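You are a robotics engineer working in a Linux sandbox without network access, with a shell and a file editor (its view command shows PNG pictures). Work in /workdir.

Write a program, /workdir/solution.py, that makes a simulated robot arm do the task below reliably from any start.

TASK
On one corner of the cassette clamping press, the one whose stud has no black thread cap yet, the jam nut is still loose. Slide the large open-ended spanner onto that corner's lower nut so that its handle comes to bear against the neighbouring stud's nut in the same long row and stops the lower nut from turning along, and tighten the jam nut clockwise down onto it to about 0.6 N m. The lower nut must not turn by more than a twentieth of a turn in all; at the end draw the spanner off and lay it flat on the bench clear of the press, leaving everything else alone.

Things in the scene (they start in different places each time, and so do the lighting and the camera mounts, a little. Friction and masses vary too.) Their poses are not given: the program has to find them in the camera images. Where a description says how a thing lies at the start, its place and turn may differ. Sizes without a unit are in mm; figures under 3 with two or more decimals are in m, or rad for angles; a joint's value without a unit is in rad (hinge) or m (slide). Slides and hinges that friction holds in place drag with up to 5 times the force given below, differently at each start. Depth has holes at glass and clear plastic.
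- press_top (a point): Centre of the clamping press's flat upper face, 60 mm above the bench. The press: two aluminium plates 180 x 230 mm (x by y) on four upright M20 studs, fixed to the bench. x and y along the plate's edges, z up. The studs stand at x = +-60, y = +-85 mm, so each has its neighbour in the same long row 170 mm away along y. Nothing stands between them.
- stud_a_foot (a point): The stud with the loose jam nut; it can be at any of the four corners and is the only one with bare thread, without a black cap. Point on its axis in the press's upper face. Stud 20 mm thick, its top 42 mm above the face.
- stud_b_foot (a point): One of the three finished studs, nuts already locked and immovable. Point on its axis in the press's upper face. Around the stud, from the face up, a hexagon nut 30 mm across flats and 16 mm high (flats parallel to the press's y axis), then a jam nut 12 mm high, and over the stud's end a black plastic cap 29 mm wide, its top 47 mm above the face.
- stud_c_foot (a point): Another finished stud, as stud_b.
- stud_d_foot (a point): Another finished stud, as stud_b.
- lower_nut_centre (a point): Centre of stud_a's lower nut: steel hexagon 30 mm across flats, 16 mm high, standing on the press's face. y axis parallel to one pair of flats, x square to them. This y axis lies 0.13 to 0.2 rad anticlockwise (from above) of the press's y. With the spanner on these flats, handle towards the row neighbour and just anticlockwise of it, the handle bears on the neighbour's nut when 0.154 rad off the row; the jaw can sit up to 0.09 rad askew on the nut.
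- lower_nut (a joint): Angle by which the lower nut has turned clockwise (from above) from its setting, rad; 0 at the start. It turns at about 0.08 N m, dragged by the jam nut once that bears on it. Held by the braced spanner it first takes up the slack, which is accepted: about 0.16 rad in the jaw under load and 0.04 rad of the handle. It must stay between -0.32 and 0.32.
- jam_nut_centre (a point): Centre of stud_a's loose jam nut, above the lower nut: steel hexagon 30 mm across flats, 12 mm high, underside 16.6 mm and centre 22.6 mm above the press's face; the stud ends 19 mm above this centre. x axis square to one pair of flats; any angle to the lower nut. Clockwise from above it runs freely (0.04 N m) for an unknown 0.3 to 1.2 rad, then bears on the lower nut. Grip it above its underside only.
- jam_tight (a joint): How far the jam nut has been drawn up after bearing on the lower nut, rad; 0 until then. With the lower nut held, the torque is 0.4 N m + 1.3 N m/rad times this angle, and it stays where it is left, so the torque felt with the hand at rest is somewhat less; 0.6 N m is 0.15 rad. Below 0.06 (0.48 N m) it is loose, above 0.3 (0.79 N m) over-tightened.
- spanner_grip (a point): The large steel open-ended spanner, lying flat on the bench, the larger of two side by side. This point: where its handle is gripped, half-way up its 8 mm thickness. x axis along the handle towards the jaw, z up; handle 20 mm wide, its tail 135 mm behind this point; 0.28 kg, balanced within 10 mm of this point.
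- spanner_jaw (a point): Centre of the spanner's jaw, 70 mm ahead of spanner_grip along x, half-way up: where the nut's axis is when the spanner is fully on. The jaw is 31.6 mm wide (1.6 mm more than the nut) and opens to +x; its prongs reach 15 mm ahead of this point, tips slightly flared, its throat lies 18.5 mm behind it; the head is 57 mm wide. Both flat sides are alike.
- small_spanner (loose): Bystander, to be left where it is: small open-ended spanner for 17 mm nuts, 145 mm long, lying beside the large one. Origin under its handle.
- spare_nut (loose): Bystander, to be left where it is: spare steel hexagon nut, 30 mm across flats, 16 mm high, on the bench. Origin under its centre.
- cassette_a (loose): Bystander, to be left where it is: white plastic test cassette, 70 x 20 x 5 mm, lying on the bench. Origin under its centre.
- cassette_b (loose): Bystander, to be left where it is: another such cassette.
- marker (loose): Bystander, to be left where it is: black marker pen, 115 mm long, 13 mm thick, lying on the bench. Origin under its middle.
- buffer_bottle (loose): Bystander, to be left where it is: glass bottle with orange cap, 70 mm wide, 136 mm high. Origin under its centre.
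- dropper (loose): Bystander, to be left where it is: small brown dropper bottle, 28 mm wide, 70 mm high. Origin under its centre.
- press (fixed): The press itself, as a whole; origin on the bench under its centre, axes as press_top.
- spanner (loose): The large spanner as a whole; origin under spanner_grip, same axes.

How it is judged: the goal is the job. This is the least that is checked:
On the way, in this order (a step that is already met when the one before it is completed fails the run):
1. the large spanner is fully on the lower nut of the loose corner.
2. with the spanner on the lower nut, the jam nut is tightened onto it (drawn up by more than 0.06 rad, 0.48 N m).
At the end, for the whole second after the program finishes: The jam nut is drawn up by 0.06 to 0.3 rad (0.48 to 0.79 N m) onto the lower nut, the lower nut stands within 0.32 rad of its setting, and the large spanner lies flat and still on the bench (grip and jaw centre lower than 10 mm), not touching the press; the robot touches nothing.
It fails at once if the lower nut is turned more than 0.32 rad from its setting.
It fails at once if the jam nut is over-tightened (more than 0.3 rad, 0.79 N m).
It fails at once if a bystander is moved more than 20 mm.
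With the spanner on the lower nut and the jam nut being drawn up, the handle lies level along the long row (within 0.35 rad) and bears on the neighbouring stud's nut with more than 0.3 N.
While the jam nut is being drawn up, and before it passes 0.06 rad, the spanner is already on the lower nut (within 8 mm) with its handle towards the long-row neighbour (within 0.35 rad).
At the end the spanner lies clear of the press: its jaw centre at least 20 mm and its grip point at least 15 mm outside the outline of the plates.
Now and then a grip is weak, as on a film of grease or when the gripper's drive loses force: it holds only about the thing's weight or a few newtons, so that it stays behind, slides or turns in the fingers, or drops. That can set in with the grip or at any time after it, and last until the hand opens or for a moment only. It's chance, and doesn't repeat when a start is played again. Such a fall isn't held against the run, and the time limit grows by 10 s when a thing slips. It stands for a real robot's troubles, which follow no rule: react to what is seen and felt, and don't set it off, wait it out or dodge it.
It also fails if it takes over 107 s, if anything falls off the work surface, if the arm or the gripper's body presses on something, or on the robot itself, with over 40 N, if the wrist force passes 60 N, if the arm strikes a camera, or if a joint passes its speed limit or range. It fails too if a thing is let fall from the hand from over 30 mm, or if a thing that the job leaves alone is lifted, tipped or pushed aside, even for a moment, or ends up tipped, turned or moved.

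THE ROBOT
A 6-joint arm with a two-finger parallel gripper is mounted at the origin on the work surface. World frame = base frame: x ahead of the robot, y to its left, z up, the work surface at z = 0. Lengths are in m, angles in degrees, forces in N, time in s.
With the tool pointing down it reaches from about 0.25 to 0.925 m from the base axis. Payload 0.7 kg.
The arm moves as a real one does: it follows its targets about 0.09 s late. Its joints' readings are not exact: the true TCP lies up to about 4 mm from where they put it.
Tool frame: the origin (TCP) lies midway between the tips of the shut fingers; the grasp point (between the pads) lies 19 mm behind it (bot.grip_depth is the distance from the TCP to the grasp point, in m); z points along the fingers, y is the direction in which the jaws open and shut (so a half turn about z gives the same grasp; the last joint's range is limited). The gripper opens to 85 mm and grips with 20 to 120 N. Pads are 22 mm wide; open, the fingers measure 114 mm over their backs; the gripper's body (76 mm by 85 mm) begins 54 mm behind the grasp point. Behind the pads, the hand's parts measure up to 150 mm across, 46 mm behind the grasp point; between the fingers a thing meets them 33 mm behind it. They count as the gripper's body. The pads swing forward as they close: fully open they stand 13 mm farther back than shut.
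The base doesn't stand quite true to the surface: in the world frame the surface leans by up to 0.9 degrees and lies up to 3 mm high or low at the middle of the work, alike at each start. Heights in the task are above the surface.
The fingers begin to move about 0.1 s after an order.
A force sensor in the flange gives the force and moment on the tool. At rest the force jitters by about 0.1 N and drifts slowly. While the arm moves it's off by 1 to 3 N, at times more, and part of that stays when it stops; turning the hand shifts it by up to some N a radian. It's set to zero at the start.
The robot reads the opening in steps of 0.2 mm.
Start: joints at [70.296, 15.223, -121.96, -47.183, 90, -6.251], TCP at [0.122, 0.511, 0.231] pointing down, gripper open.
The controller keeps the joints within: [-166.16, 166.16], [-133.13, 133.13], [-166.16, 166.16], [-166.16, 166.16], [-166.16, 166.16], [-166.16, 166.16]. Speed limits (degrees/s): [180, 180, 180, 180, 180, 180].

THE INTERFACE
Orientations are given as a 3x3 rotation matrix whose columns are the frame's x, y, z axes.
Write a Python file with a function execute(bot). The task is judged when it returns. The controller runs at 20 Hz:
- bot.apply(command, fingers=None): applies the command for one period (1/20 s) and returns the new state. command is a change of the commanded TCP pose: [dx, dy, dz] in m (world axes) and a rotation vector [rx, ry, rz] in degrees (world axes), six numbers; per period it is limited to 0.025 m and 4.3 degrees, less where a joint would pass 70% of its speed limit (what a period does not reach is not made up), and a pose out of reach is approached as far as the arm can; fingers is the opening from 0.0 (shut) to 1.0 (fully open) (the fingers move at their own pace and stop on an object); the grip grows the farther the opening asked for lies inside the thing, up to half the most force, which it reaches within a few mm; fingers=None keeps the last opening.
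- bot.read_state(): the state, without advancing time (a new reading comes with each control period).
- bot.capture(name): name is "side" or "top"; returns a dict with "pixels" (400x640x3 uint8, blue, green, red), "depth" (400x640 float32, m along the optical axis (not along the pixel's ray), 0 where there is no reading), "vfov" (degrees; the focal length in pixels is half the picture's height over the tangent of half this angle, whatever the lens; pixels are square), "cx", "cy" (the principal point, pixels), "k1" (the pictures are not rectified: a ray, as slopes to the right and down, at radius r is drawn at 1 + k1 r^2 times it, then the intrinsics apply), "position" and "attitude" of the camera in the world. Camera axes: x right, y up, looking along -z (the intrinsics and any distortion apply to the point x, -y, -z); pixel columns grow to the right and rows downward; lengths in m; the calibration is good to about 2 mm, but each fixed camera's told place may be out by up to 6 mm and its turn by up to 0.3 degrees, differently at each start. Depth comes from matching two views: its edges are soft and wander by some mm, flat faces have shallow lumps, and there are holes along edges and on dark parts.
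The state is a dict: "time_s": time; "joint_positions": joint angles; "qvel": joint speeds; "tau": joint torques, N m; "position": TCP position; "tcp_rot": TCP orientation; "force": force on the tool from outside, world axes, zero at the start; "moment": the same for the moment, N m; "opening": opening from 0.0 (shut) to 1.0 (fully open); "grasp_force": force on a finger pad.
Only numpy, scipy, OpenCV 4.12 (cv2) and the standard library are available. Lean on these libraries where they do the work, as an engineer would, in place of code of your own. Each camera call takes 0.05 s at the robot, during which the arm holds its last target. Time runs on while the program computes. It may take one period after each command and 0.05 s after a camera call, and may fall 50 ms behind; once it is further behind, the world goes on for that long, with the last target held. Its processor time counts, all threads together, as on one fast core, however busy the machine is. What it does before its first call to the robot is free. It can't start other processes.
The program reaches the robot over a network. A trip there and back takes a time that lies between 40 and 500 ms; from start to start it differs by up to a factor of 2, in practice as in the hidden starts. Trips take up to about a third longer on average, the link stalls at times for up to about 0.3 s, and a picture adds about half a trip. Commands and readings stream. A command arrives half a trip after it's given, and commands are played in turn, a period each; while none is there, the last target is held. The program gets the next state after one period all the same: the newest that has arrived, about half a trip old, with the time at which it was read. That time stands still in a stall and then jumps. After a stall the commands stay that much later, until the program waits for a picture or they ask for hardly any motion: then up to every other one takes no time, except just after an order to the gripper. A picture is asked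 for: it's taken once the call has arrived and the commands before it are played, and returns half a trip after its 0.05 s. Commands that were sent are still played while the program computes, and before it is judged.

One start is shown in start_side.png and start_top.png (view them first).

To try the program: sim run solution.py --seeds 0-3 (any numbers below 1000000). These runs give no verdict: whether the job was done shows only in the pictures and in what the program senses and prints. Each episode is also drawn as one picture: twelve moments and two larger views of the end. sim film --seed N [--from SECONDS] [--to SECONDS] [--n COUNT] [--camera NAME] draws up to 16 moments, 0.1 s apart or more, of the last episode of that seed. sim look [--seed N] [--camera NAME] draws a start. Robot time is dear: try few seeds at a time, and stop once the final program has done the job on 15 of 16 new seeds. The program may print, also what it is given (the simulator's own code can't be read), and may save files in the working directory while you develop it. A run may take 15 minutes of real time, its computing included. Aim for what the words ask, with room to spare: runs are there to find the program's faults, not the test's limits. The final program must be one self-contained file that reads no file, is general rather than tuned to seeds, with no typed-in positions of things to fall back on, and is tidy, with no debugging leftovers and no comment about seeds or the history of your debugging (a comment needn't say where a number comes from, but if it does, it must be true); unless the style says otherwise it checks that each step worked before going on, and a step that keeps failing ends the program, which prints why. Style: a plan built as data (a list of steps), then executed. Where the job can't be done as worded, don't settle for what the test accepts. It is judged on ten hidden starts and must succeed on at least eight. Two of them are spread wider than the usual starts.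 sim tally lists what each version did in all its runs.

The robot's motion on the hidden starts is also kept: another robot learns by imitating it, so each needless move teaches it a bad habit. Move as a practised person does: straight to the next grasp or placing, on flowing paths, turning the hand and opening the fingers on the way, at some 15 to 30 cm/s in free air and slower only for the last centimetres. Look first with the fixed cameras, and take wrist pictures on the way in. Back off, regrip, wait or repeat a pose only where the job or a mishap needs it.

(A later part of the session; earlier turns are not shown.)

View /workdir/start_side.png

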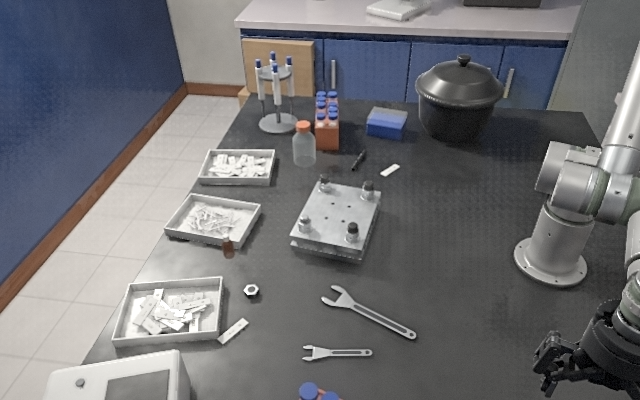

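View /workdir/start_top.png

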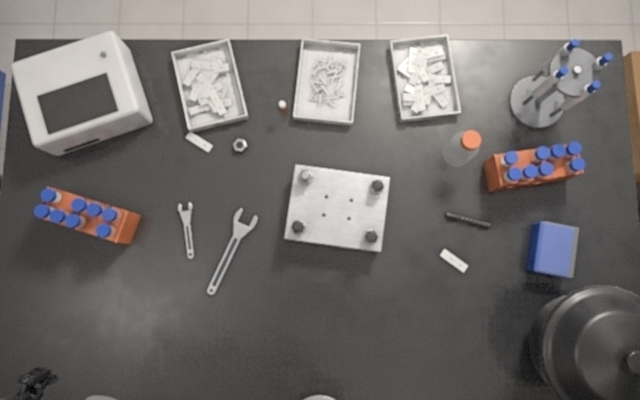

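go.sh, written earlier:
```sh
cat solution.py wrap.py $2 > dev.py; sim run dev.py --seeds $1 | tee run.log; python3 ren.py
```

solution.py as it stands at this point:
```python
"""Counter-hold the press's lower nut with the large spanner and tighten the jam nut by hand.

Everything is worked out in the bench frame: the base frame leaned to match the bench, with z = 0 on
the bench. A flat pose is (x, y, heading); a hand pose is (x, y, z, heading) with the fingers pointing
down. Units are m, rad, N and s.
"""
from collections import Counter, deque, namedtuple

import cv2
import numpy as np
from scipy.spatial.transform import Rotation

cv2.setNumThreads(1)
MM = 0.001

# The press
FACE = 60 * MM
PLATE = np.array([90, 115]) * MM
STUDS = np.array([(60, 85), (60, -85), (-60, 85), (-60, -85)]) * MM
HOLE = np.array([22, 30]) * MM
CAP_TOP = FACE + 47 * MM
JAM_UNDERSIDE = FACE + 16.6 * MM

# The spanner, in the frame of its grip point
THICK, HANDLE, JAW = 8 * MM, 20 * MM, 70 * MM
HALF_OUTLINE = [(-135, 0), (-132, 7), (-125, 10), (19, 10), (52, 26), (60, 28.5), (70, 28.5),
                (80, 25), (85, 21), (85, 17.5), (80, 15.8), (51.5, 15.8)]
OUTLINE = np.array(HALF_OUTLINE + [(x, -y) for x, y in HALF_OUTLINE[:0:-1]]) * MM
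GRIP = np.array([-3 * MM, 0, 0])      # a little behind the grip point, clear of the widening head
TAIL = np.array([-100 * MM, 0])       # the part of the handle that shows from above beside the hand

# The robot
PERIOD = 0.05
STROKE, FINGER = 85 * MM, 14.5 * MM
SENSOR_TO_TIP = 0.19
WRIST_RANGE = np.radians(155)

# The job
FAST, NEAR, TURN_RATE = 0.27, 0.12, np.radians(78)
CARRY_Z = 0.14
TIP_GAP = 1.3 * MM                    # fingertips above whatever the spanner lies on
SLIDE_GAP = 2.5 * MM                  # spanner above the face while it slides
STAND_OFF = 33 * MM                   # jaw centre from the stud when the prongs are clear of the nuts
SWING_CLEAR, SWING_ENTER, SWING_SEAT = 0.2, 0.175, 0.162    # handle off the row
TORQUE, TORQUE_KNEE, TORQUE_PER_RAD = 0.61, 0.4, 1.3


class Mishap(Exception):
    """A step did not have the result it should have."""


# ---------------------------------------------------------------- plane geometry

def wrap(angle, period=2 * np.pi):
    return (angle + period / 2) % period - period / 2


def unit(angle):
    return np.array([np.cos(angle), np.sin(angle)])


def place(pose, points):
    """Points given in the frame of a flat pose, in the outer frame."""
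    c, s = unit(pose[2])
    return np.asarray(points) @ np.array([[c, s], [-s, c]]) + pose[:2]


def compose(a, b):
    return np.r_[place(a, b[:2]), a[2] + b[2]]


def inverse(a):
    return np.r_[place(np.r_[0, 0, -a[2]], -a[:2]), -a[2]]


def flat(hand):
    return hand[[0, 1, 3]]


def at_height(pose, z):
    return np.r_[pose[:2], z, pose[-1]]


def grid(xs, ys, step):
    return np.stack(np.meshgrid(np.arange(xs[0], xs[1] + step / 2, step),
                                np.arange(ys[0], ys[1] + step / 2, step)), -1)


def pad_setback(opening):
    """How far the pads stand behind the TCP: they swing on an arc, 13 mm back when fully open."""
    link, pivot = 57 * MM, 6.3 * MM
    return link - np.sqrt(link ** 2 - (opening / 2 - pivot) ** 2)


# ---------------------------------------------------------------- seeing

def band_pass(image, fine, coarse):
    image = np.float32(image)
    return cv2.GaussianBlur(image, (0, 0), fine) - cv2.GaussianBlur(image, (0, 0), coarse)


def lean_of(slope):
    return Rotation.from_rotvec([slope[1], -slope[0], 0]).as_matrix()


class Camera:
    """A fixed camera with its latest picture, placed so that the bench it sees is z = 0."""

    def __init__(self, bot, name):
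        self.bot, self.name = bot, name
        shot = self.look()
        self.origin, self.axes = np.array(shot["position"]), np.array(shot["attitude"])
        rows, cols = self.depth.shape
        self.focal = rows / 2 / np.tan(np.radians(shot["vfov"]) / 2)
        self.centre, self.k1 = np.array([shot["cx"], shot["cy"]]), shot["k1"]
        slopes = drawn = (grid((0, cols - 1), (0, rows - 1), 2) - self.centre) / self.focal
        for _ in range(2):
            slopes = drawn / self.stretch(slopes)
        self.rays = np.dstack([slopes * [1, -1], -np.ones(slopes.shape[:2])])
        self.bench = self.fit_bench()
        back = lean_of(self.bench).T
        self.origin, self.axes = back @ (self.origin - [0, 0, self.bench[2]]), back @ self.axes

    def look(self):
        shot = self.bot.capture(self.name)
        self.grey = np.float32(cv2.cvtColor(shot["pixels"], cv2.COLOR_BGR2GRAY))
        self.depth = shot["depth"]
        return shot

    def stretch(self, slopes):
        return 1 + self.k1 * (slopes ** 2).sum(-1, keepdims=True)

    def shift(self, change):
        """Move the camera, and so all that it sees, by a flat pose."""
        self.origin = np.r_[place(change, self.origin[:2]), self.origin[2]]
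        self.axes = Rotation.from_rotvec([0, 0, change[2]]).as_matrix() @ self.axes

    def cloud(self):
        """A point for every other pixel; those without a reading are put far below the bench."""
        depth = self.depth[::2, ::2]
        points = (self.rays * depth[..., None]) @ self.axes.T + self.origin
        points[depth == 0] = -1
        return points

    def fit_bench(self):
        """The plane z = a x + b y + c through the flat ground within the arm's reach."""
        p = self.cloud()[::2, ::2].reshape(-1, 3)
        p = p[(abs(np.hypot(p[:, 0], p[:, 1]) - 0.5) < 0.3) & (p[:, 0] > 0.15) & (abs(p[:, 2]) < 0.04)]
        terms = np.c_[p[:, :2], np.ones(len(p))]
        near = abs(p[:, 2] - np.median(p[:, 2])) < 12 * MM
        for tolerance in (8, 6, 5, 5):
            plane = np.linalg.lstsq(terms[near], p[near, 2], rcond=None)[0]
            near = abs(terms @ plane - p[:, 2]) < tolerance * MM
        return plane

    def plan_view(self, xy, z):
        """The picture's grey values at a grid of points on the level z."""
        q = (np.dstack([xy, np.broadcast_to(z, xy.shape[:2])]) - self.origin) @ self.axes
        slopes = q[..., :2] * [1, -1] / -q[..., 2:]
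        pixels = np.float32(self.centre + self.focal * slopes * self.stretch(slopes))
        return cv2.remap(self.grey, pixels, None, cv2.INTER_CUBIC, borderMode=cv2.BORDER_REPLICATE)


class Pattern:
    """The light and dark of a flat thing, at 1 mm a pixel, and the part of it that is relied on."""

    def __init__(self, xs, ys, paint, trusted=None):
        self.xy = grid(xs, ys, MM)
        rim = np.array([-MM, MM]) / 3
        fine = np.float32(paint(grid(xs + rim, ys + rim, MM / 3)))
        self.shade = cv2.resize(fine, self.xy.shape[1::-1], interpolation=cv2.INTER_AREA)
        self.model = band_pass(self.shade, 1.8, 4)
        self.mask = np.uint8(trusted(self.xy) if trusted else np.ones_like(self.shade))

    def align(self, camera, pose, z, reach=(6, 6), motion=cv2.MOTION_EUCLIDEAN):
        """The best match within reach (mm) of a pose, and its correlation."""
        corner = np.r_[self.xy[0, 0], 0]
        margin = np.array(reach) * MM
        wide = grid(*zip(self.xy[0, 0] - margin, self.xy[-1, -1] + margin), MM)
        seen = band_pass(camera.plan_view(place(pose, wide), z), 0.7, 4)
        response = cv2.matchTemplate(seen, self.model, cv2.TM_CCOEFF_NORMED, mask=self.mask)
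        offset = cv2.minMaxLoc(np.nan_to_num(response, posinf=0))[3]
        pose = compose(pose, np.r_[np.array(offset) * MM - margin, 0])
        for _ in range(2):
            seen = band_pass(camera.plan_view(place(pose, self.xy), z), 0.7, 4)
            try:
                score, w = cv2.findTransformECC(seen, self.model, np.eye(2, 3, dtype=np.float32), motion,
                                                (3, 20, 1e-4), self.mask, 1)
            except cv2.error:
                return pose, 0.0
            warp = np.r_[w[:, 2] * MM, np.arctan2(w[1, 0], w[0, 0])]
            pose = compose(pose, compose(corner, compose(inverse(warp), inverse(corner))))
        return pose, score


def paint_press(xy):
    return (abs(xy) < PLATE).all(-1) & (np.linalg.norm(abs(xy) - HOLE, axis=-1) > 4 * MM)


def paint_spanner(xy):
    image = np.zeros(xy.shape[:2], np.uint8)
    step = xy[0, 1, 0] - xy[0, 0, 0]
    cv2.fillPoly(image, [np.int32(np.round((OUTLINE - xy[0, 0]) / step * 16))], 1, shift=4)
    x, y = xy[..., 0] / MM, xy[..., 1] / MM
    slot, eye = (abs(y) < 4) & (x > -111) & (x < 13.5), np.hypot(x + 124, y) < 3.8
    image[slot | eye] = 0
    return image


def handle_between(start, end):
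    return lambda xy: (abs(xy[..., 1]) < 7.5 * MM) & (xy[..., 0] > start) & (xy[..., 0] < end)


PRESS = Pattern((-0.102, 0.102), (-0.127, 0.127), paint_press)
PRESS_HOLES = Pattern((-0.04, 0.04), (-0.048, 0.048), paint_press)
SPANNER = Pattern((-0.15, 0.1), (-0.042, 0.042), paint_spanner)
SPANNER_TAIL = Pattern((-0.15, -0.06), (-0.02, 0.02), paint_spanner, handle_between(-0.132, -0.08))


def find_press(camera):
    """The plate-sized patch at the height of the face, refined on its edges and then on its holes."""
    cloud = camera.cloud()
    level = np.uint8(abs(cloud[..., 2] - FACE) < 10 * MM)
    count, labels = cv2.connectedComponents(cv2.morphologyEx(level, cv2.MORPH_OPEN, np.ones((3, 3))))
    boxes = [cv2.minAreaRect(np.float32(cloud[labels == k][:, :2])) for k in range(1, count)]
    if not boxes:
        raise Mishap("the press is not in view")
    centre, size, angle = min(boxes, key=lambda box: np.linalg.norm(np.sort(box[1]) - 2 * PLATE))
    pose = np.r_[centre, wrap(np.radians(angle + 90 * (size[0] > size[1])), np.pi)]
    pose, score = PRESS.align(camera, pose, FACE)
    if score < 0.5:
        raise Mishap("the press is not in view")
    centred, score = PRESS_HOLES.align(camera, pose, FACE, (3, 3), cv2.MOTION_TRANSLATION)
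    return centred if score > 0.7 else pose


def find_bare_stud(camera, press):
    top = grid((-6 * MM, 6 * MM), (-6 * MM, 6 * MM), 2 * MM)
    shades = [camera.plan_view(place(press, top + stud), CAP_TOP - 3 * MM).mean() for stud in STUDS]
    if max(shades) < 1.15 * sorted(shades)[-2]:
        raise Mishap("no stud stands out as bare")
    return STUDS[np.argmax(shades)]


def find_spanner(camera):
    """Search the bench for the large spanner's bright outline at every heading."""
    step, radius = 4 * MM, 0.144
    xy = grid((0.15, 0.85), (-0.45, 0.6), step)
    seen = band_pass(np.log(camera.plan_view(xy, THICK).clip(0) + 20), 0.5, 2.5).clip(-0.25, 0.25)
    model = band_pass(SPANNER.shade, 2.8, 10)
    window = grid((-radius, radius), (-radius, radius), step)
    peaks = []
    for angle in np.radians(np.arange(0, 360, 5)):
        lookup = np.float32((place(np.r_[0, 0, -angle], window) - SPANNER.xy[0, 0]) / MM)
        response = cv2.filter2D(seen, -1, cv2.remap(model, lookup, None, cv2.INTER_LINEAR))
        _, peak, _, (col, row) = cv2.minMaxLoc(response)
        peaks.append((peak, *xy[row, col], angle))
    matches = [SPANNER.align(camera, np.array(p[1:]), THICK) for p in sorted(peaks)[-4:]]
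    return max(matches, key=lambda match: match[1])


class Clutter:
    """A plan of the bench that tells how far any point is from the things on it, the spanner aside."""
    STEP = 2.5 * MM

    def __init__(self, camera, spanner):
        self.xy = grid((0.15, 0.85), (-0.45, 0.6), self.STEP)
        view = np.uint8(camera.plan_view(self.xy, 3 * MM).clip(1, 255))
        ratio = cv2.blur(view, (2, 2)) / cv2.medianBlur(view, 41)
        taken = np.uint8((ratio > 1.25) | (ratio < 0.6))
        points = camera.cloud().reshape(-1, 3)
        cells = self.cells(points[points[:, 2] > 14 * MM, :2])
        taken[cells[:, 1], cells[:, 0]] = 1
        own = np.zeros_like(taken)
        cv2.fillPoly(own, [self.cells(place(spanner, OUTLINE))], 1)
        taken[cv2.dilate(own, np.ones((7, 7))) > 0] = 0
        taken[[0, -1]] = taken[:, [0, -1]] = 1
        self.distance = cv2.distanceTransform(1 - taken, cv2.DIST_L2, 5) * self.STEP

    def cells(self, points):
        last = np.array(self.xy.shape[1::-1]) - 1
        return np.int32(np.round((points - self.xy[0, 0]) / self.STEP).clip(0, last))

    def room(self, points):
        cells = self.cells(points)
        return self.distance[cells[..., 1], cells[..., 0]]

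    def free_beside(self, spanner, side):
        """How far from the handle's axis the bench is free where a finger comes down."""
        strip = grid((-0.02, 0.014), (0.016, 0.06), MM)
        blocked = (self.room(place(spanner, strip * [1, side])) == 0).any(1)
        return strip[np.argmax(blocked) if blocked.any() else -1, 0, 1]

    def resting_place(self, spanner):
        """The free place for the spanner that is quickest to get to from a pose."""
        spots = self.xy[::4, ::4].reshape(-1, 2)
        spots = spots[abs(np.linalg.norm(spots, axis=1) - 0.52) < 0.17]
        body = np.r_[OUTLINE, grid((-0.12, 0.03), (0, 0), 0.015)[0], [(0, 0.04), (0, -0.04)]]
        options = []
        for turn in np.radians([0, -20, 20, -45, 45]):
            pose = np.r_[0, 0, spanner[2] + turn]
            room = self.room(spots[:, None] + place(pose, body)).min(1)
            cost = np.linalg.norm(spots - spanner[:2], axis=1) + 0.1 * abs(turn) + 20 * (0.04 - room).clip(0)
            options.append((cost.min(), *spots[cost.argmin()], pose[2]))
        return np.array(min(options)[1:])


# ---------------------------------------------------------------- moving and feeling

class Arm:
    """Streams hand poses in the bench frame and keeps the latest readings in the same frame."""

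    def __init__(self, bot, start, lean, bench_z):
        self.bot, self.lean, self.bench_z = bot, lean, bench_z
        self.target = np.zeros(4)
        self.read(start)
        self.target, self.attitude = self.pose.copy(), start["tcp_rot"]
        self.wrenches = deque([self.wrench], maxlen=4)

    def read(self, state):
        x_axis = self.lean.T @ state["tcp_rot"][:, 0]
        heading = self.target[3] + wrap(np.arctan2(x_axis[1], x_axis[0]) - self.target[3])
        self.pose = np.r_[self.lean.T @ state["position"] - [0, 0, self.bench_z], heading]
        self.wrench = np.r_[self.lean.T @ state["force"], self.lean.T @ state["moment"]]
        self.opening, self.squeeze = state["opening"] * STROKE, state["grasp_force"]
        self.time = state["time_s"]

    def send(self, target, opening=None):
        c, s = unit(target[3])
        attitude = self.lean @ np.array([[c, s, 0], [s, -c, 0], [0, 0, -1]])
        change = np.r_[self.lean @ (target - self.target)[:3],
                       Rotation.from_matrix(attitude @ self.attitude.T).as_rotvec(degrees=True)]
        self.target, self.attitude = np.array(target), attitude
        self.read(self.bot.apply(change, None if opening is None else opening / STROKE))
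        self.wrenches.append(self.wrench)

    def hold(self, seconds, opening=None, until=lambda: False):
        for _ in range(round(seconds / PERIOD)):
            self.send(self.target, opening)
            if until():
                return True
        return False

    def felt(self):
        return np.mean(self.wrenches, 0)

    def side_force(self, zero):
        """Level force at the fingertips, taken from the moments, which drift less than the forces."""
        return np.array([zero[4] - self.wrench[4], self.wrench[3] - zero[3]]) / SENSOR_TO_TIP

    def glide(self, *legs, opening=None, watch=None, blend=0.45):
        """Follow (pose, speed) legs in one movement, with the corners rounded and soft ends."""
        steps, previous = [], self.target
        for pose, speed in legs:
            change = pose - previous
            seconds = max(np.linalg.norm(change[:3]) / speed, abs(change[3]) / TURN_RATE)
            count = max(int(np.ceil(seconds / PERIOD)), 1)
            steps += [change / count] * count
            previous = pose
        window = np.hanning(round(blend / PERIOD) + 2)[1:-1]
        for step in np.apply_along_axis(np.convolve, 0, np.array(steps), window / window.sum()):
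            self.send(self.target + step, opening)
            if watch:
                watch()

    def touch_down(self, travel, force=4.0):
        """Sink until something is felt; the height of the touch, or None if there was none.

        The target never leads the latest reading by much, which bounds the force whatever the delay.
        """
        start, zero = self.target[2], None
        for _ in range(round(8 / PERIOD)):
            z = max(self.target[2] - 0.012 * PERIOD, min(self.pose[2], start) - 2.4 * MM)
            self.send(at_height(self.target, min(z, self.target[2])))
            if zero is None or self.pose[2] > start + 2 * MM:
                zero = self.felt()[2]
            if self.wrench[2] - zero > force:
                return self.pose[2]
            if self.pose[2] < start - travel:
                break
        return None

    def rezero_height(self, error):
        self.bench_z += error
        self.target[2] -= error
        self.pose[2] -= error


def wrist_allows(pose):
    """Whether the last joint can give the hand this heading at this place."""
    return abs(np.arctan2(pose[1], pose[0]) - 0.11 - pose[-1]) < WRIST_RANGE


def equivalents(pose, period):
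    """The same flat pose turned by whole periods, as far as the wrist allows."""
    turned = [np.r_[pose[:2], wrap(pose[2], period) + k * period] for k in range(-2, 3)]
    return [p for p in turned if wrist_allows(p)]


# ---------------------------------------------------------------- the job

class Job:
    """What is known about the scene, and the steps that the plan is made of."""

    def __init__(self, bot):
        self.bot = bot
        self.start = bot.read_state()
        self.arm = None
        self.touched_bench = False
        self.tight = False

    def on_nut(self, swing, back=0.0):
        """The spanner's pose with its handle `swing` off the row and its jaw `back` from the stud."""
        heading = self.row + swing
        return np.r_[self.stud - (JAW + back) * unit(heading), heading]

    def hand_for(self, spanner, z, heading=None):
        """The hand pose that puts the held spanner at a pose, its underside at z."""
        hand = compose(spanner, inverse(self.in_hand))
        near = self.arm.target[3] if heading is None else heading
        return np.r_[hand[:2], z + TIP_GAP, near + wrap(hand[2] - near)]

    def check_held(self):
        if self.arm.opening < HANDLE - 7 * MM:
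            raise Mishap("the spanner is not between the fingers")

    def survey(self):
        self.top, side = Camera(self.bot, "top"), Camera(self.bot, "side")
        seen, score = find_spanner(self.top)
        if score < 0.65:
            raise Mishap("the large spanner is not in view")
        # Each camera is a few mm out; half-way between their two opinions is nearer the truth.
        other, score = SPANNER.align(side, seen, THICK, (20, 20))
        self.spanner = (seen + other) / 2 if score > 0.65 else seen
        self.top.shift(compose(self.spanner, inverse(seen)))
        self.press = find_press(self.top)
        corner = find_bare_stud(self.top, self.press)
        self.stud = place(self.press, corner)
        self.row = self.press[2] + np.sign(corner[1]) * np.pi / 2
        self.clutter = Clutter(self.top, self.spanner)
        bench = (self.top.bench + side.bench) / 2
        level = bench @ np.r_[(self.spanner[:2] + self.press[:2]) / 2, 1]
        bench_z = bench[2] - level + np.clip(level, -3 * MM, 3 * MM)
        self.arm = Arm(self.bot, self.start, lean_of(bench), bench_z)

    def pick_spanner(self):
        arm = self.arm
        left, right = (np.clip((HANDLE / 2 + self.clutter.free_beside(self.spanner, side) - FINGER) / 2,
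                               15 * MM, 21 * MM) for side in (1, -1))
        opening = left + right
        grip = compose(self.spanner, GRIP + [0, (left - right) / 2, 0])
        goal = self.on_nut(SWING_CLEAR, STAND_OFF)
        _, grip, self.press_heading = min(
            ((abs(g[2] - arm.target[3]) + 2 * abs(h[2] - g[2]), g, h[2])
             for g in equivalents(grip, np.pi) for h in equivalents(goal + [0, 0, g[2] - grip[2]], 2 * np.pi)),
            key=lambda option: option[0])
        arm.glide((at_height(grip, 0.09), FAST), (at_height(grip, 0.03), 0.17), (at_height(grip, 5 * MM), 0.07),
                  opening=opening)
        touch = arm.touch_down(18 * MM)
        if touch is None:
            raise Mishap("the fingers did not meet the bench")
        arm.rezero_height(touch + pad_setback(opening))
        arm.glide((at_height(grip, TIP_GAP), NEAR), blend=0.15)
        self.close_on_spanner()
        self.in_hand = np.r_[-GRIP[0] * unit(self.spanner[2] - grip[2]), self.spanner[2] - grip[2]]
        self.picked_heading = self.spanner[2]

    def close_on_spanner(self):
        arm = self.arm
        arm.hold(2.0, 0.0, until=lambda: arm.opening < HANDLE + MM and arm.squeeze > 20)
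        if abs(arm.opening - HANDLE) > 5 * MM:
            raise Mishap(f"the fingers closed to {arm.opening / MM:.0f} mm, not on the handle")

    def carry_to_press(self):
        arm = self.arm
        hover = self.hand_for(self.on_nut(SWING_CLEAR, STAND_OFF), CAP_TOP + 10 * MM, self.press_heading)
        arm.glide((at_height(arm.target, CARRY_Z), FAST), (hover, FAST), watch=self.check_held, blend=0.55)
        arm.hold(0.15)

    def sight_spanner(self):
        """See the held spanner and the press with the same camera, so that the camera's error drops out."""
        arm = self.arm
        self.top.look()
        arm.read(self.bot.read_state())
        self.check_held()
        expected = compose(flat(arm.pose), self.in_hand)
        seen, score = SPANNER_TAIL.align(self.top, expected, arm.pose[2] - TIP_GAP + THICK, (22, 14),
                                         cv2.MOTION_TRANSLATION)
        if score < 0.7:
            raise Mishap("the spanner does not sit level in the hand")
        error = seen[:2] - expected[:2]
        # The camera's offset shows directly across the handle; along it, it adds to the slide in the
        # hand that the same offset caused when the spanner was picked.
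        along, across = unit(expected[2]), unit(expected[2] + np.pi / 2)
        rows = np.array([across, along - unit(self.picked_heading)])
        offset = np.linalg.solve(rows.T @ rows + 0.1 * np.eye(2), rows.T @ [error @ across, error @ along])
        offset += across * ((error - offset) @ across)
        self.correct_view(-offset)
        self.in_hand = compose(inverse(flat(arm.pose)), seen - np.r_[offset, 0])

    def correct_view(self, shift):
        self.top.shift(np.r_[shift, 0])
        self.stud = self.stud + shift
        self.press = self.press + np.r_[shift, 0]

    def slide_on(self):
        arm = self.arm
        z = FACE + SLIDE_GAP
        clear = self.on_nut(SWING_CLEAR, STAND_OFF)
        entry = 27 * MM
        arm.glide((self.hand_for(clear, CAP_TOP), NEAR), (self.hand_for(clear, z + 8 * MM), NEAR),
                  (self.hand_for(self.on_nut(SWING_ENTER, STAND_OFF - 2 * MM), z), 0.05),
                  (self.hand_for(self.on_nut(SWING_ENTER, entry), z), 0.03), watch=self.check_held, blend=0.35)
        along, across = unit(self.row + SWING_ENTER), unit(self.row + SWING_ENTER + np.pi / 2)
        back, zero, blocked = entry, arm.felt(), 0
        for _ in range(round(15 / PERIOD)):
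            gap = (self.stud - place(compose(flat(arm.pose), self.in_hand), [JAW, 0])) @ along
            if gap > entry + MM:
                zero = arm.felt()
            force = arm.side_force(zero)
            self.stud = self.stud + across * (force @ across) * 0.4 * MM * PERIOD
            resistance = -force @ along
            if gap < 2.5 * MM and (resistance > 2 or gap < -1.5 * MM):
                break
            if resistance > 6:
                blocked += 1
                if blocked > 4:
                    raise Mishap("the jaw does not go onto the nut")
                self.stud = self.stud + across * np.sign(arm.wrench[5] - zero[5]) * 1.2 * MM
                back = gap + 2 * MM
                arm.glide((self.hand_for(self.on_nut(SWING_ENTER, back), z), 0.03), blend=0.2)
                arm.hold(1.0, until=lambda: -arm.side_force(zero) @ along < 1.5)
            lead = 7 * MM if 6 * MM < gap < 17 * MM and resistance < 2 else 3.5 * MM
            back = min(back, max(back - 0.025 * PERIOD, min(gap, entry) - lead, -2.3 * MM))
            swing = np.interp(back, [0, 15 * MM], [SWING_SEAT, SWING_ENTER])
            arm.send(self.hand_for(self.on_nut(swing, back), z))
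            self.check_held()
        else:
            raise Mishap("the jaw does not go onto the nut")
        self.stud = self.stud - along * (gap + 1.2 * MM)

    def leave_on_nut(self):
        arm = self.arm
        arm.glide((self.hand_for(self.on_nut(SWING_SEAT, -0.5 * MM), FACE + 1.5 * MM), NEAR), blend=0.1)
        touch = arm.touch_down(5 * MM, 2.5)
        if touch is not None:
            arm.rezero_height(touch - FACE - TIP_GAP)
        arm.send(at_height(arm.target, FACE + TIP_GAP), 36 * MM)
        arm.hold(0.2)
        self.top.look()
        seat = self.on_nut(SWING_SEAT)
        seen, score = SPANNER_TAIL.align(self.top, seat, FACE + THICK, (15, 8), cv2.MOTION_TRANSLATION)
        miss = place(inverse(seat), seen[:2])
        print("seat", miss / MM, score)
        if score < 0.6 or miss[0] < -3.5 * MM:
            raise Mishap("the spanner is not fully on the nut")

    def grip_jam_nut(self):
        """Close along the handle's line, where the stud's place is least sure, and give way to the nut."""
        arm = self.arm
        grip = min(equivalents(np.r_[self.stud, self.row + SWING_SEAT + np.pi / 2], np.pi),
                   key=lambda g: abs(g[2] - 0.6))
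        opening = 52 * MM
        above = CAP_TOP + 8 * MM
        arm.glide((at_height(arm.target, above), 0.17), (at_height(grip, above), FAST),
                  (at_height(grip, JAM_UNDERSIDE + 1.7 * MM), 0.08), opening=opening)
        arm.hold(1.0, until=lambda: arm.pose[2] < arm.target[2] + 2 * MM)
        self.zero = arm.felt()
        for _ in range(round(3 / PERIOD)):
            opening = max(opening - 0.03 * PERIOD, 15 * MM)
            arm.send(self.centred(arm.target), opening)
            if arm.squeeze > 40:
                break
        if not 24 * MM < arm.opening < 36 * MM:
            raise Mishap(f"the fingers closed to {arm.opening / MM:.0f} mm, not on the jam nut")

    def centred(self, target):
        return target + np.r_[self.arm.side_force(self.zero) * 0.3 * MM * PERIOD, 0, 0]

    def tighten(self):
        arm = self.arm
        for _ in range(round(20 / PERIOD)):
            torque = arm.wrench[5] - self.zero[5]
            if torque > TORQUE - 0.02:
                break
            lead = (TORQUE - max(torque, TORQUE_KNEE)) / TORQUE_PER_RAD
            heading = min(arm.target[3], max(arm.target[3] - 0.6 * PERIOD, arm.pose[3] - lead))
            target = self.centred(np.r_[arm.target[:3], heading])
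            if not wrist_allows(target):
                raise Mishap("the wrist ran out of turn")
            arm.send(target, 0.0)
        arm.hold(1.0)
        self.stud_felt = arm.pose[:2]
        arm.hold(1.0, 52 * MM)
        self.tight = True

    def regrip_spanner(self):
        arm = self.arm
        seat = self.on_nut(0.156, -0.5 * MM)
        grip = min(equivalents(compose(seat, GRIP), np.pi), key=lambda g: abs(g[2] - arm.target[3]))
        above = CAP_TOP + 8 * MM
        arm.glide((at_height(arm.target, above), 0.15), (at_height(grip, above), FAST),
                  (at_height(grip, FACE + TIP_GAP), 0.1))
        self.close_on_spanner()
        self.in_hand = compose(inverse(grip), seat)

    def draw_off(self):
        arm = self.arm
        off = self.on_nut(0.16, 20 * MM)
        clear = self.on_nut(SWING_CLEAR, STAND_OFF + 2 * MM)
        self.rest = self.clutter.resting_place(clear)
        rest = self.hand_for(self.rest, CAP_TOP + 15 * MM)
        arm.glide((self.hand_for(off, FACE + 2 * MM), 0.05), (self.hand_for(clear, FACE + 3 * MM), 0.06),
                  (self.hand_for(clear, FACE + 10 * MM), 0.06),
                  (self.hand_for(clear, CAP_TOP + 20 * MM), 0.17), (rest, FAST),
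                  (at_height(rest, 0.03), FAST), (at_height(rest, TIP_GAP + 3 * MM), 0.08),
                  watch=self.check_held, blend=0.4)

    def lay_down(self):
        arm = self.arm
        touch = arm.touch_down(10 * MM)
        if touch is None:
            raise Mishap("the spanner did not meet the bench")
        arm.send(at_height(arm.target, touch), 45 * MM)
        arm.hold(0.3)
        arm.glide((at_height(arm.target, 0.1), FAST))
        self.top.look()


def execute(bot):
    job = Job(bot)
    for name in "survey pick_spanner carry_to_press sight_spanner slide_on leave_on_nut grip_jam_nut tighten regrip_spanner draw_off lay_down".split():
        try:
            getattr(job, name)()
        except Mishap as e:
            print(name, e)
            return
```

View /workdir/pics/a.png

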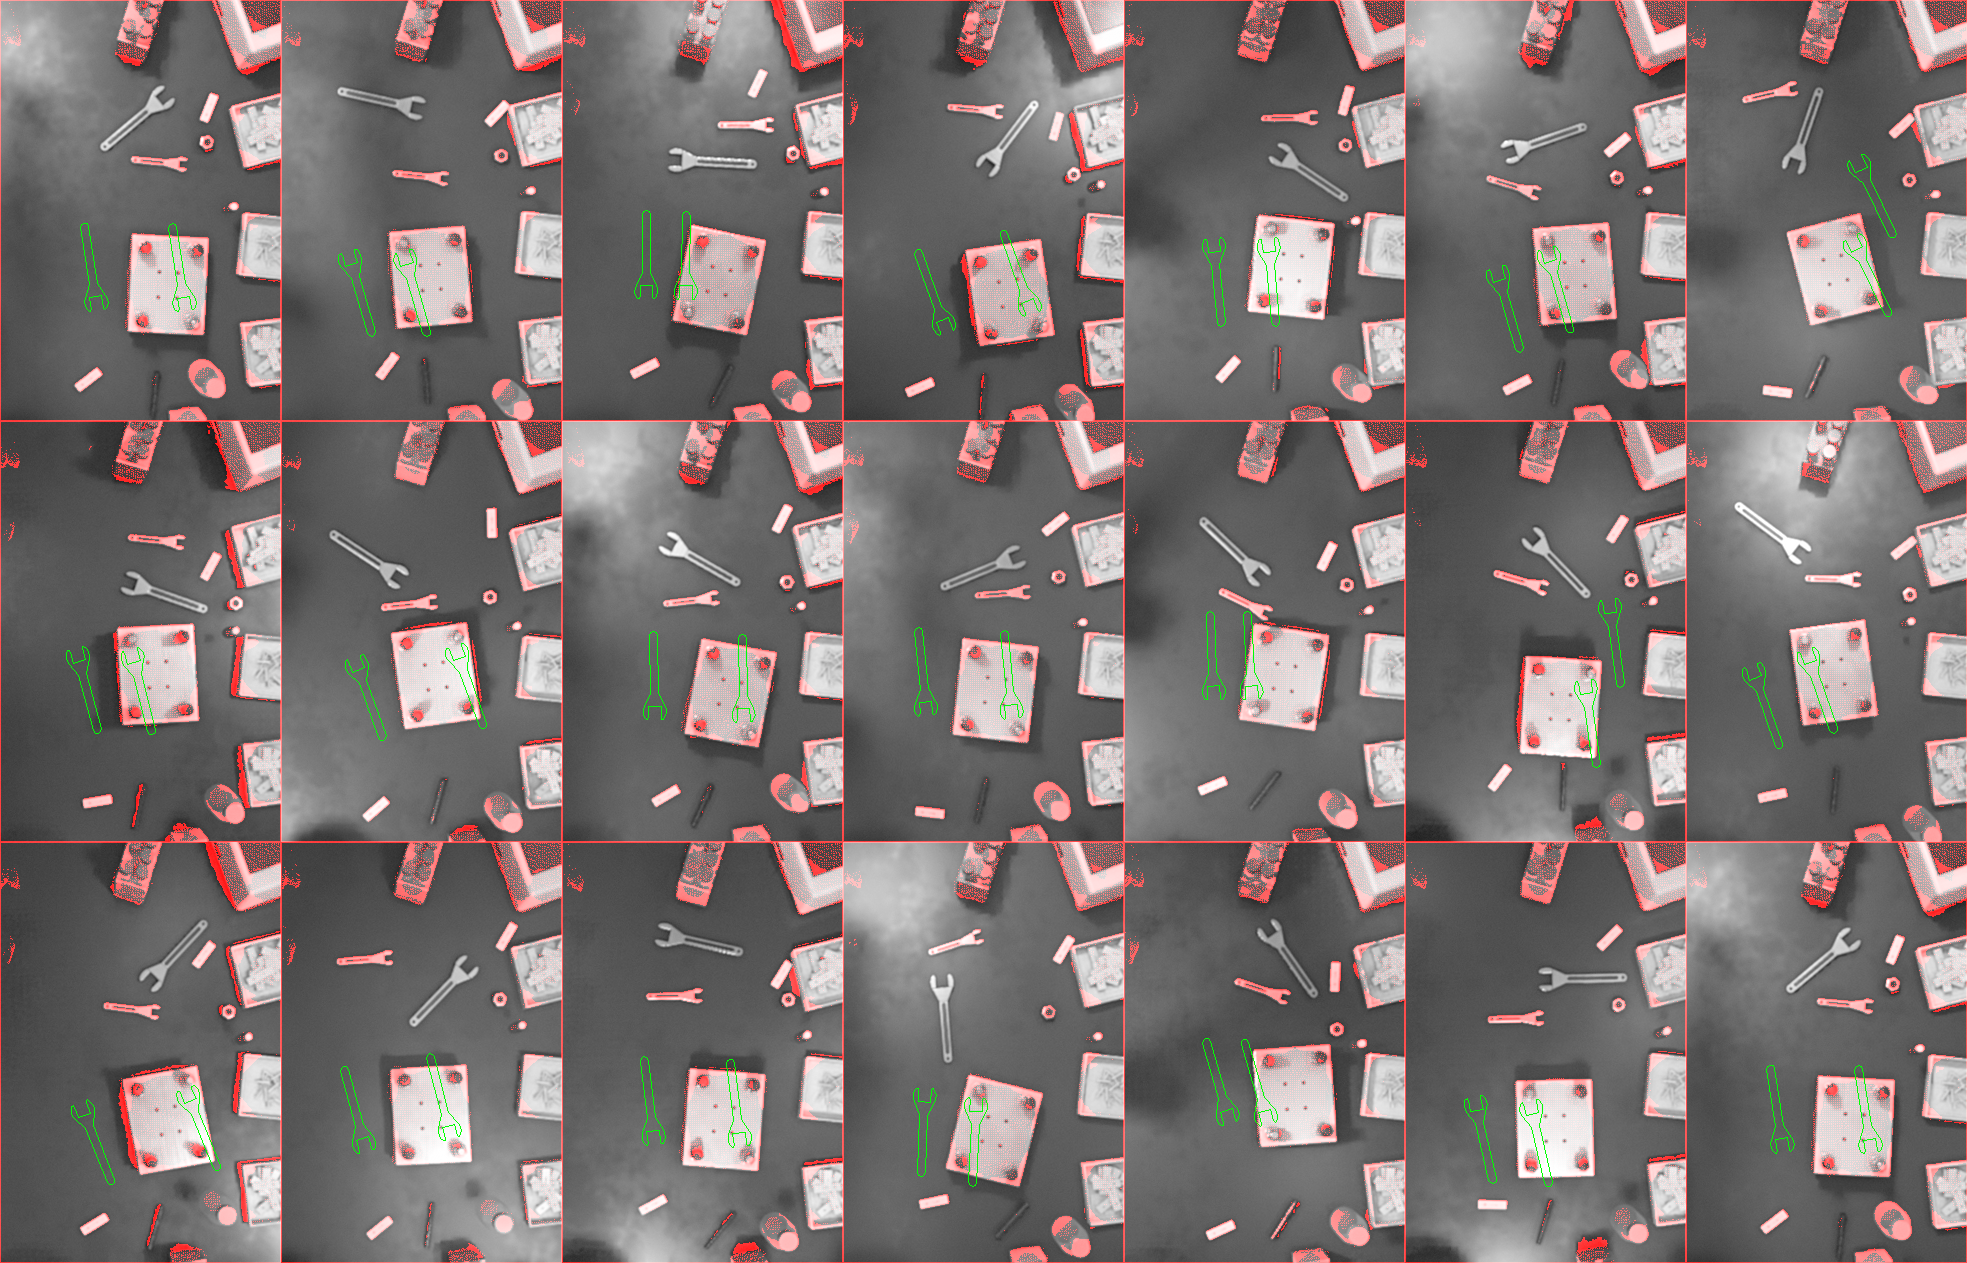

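```bash
cd /workdir; python3 - <<'E'
s=open('solution.py').read()
s=s.replace("(ratio < 0.6))\n        points = camera.cloud().reshape(-1, 3)\n        cells = self.cells(points[points[:, 2] > 14 * MM, :2])","(ratio < 0.72))\n        cloud = camera.cloud()\n        cells = self.cells(cloud[cv2.medianBlur(np.float32(cloud[..., 2]), 3) > 8 * MM, :2])")
s=s.replace("(0.04 - room)","(0.05 - room)")
open('solution.py','w').write(s)
E
bash go.sh 0-3
```

```text
seed 0: ran (31.59 s, 0.32 s of it while the program computed)
  peaks (forces smoothed over 0.04 s; joint_speed as a share of its limit): {'wrist_N': 28.23, 'joint_speed': 0.45}
  printed:
    [0.9 pick_spanner] [5.9 carry_to_press] [9.0 slide_on] [13.2 leave_on_nut] seat [ 1.36 -0.57] 0.9244541389741572
    [14.3 grip_jam_nut] [18.0 tighten] [22.8 regrip_spanner] [25.0 draw_off] [28.1 lay_down] key 359794
seed 1: ran (28.09 s, 0.33 s of it while the program computed)
  peaks (forces smoothed over 0.04 s; joint_speed as a share of its limit): {'wrist_N': 32.33, 'joint_speed': 0.55}
  printed:
    [0.8 pick_spanner] [5.2 carry_to_press] [8.4 slide_on] [11.2 leave_on_nut] seat [ 0.99 -1.34] 0.9477168477175298
    [12.7 grip_jam_nut] [16.2 tighten] [19.9 regrip_spanner] [22.2 draw_off] [25.1 lay_down] key 342015
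seed 2: ran (28.45 s, 0.34 s of it while the program computed)
  peaks (forces smoothed over 0.04 s; joint_speed as a share of its limit): {'wrist_N': 35.06, 'joint_speed': 0.57}
  printed:
    [0.8 pick_spanner] [6.1 carry_to_press] [8.8 slide_on] [12.0 leave_on_nut] seat [ 1.2  -0.98] 0.9411889424592423
    [12.9 grip_jam_nut] [16.4 tighten] [20.2 regrip_spanner] [22.6 draw_off] [25.3 lay_down] key 353374
seed 3: ran (29.32 s, 0.32 s of it while the program computed)
  peaks (forces smoothed over 0.04 s; joint_speed as a share of its limit): {'wrist_N': 22.35, 'joint_speed': 0.38}
  printed:
    [0.8 pick_spanner] [6.2 carry_to_press] [8.9 slide_on] [11.9 leave_on_nut] seat [ 1.75 -0.11] 0.9466910988426912
    [12.8 grip_jam_nut] [16.4 tighten] [21.0 regrip_spanner] [23.0 draw_off] [26.2 lay_down] key 366391
seed 0 drawn, picture: /workdir/pics/film_28_0.png
seed 1 drawn, picture: /workdir/pics/film_28_1.png
seed 2 drawn, picture: /workdir/pics/film_28_2.png
seed 3 drawn, picture: /workdir/pics/film_28_3.png
4 run
```

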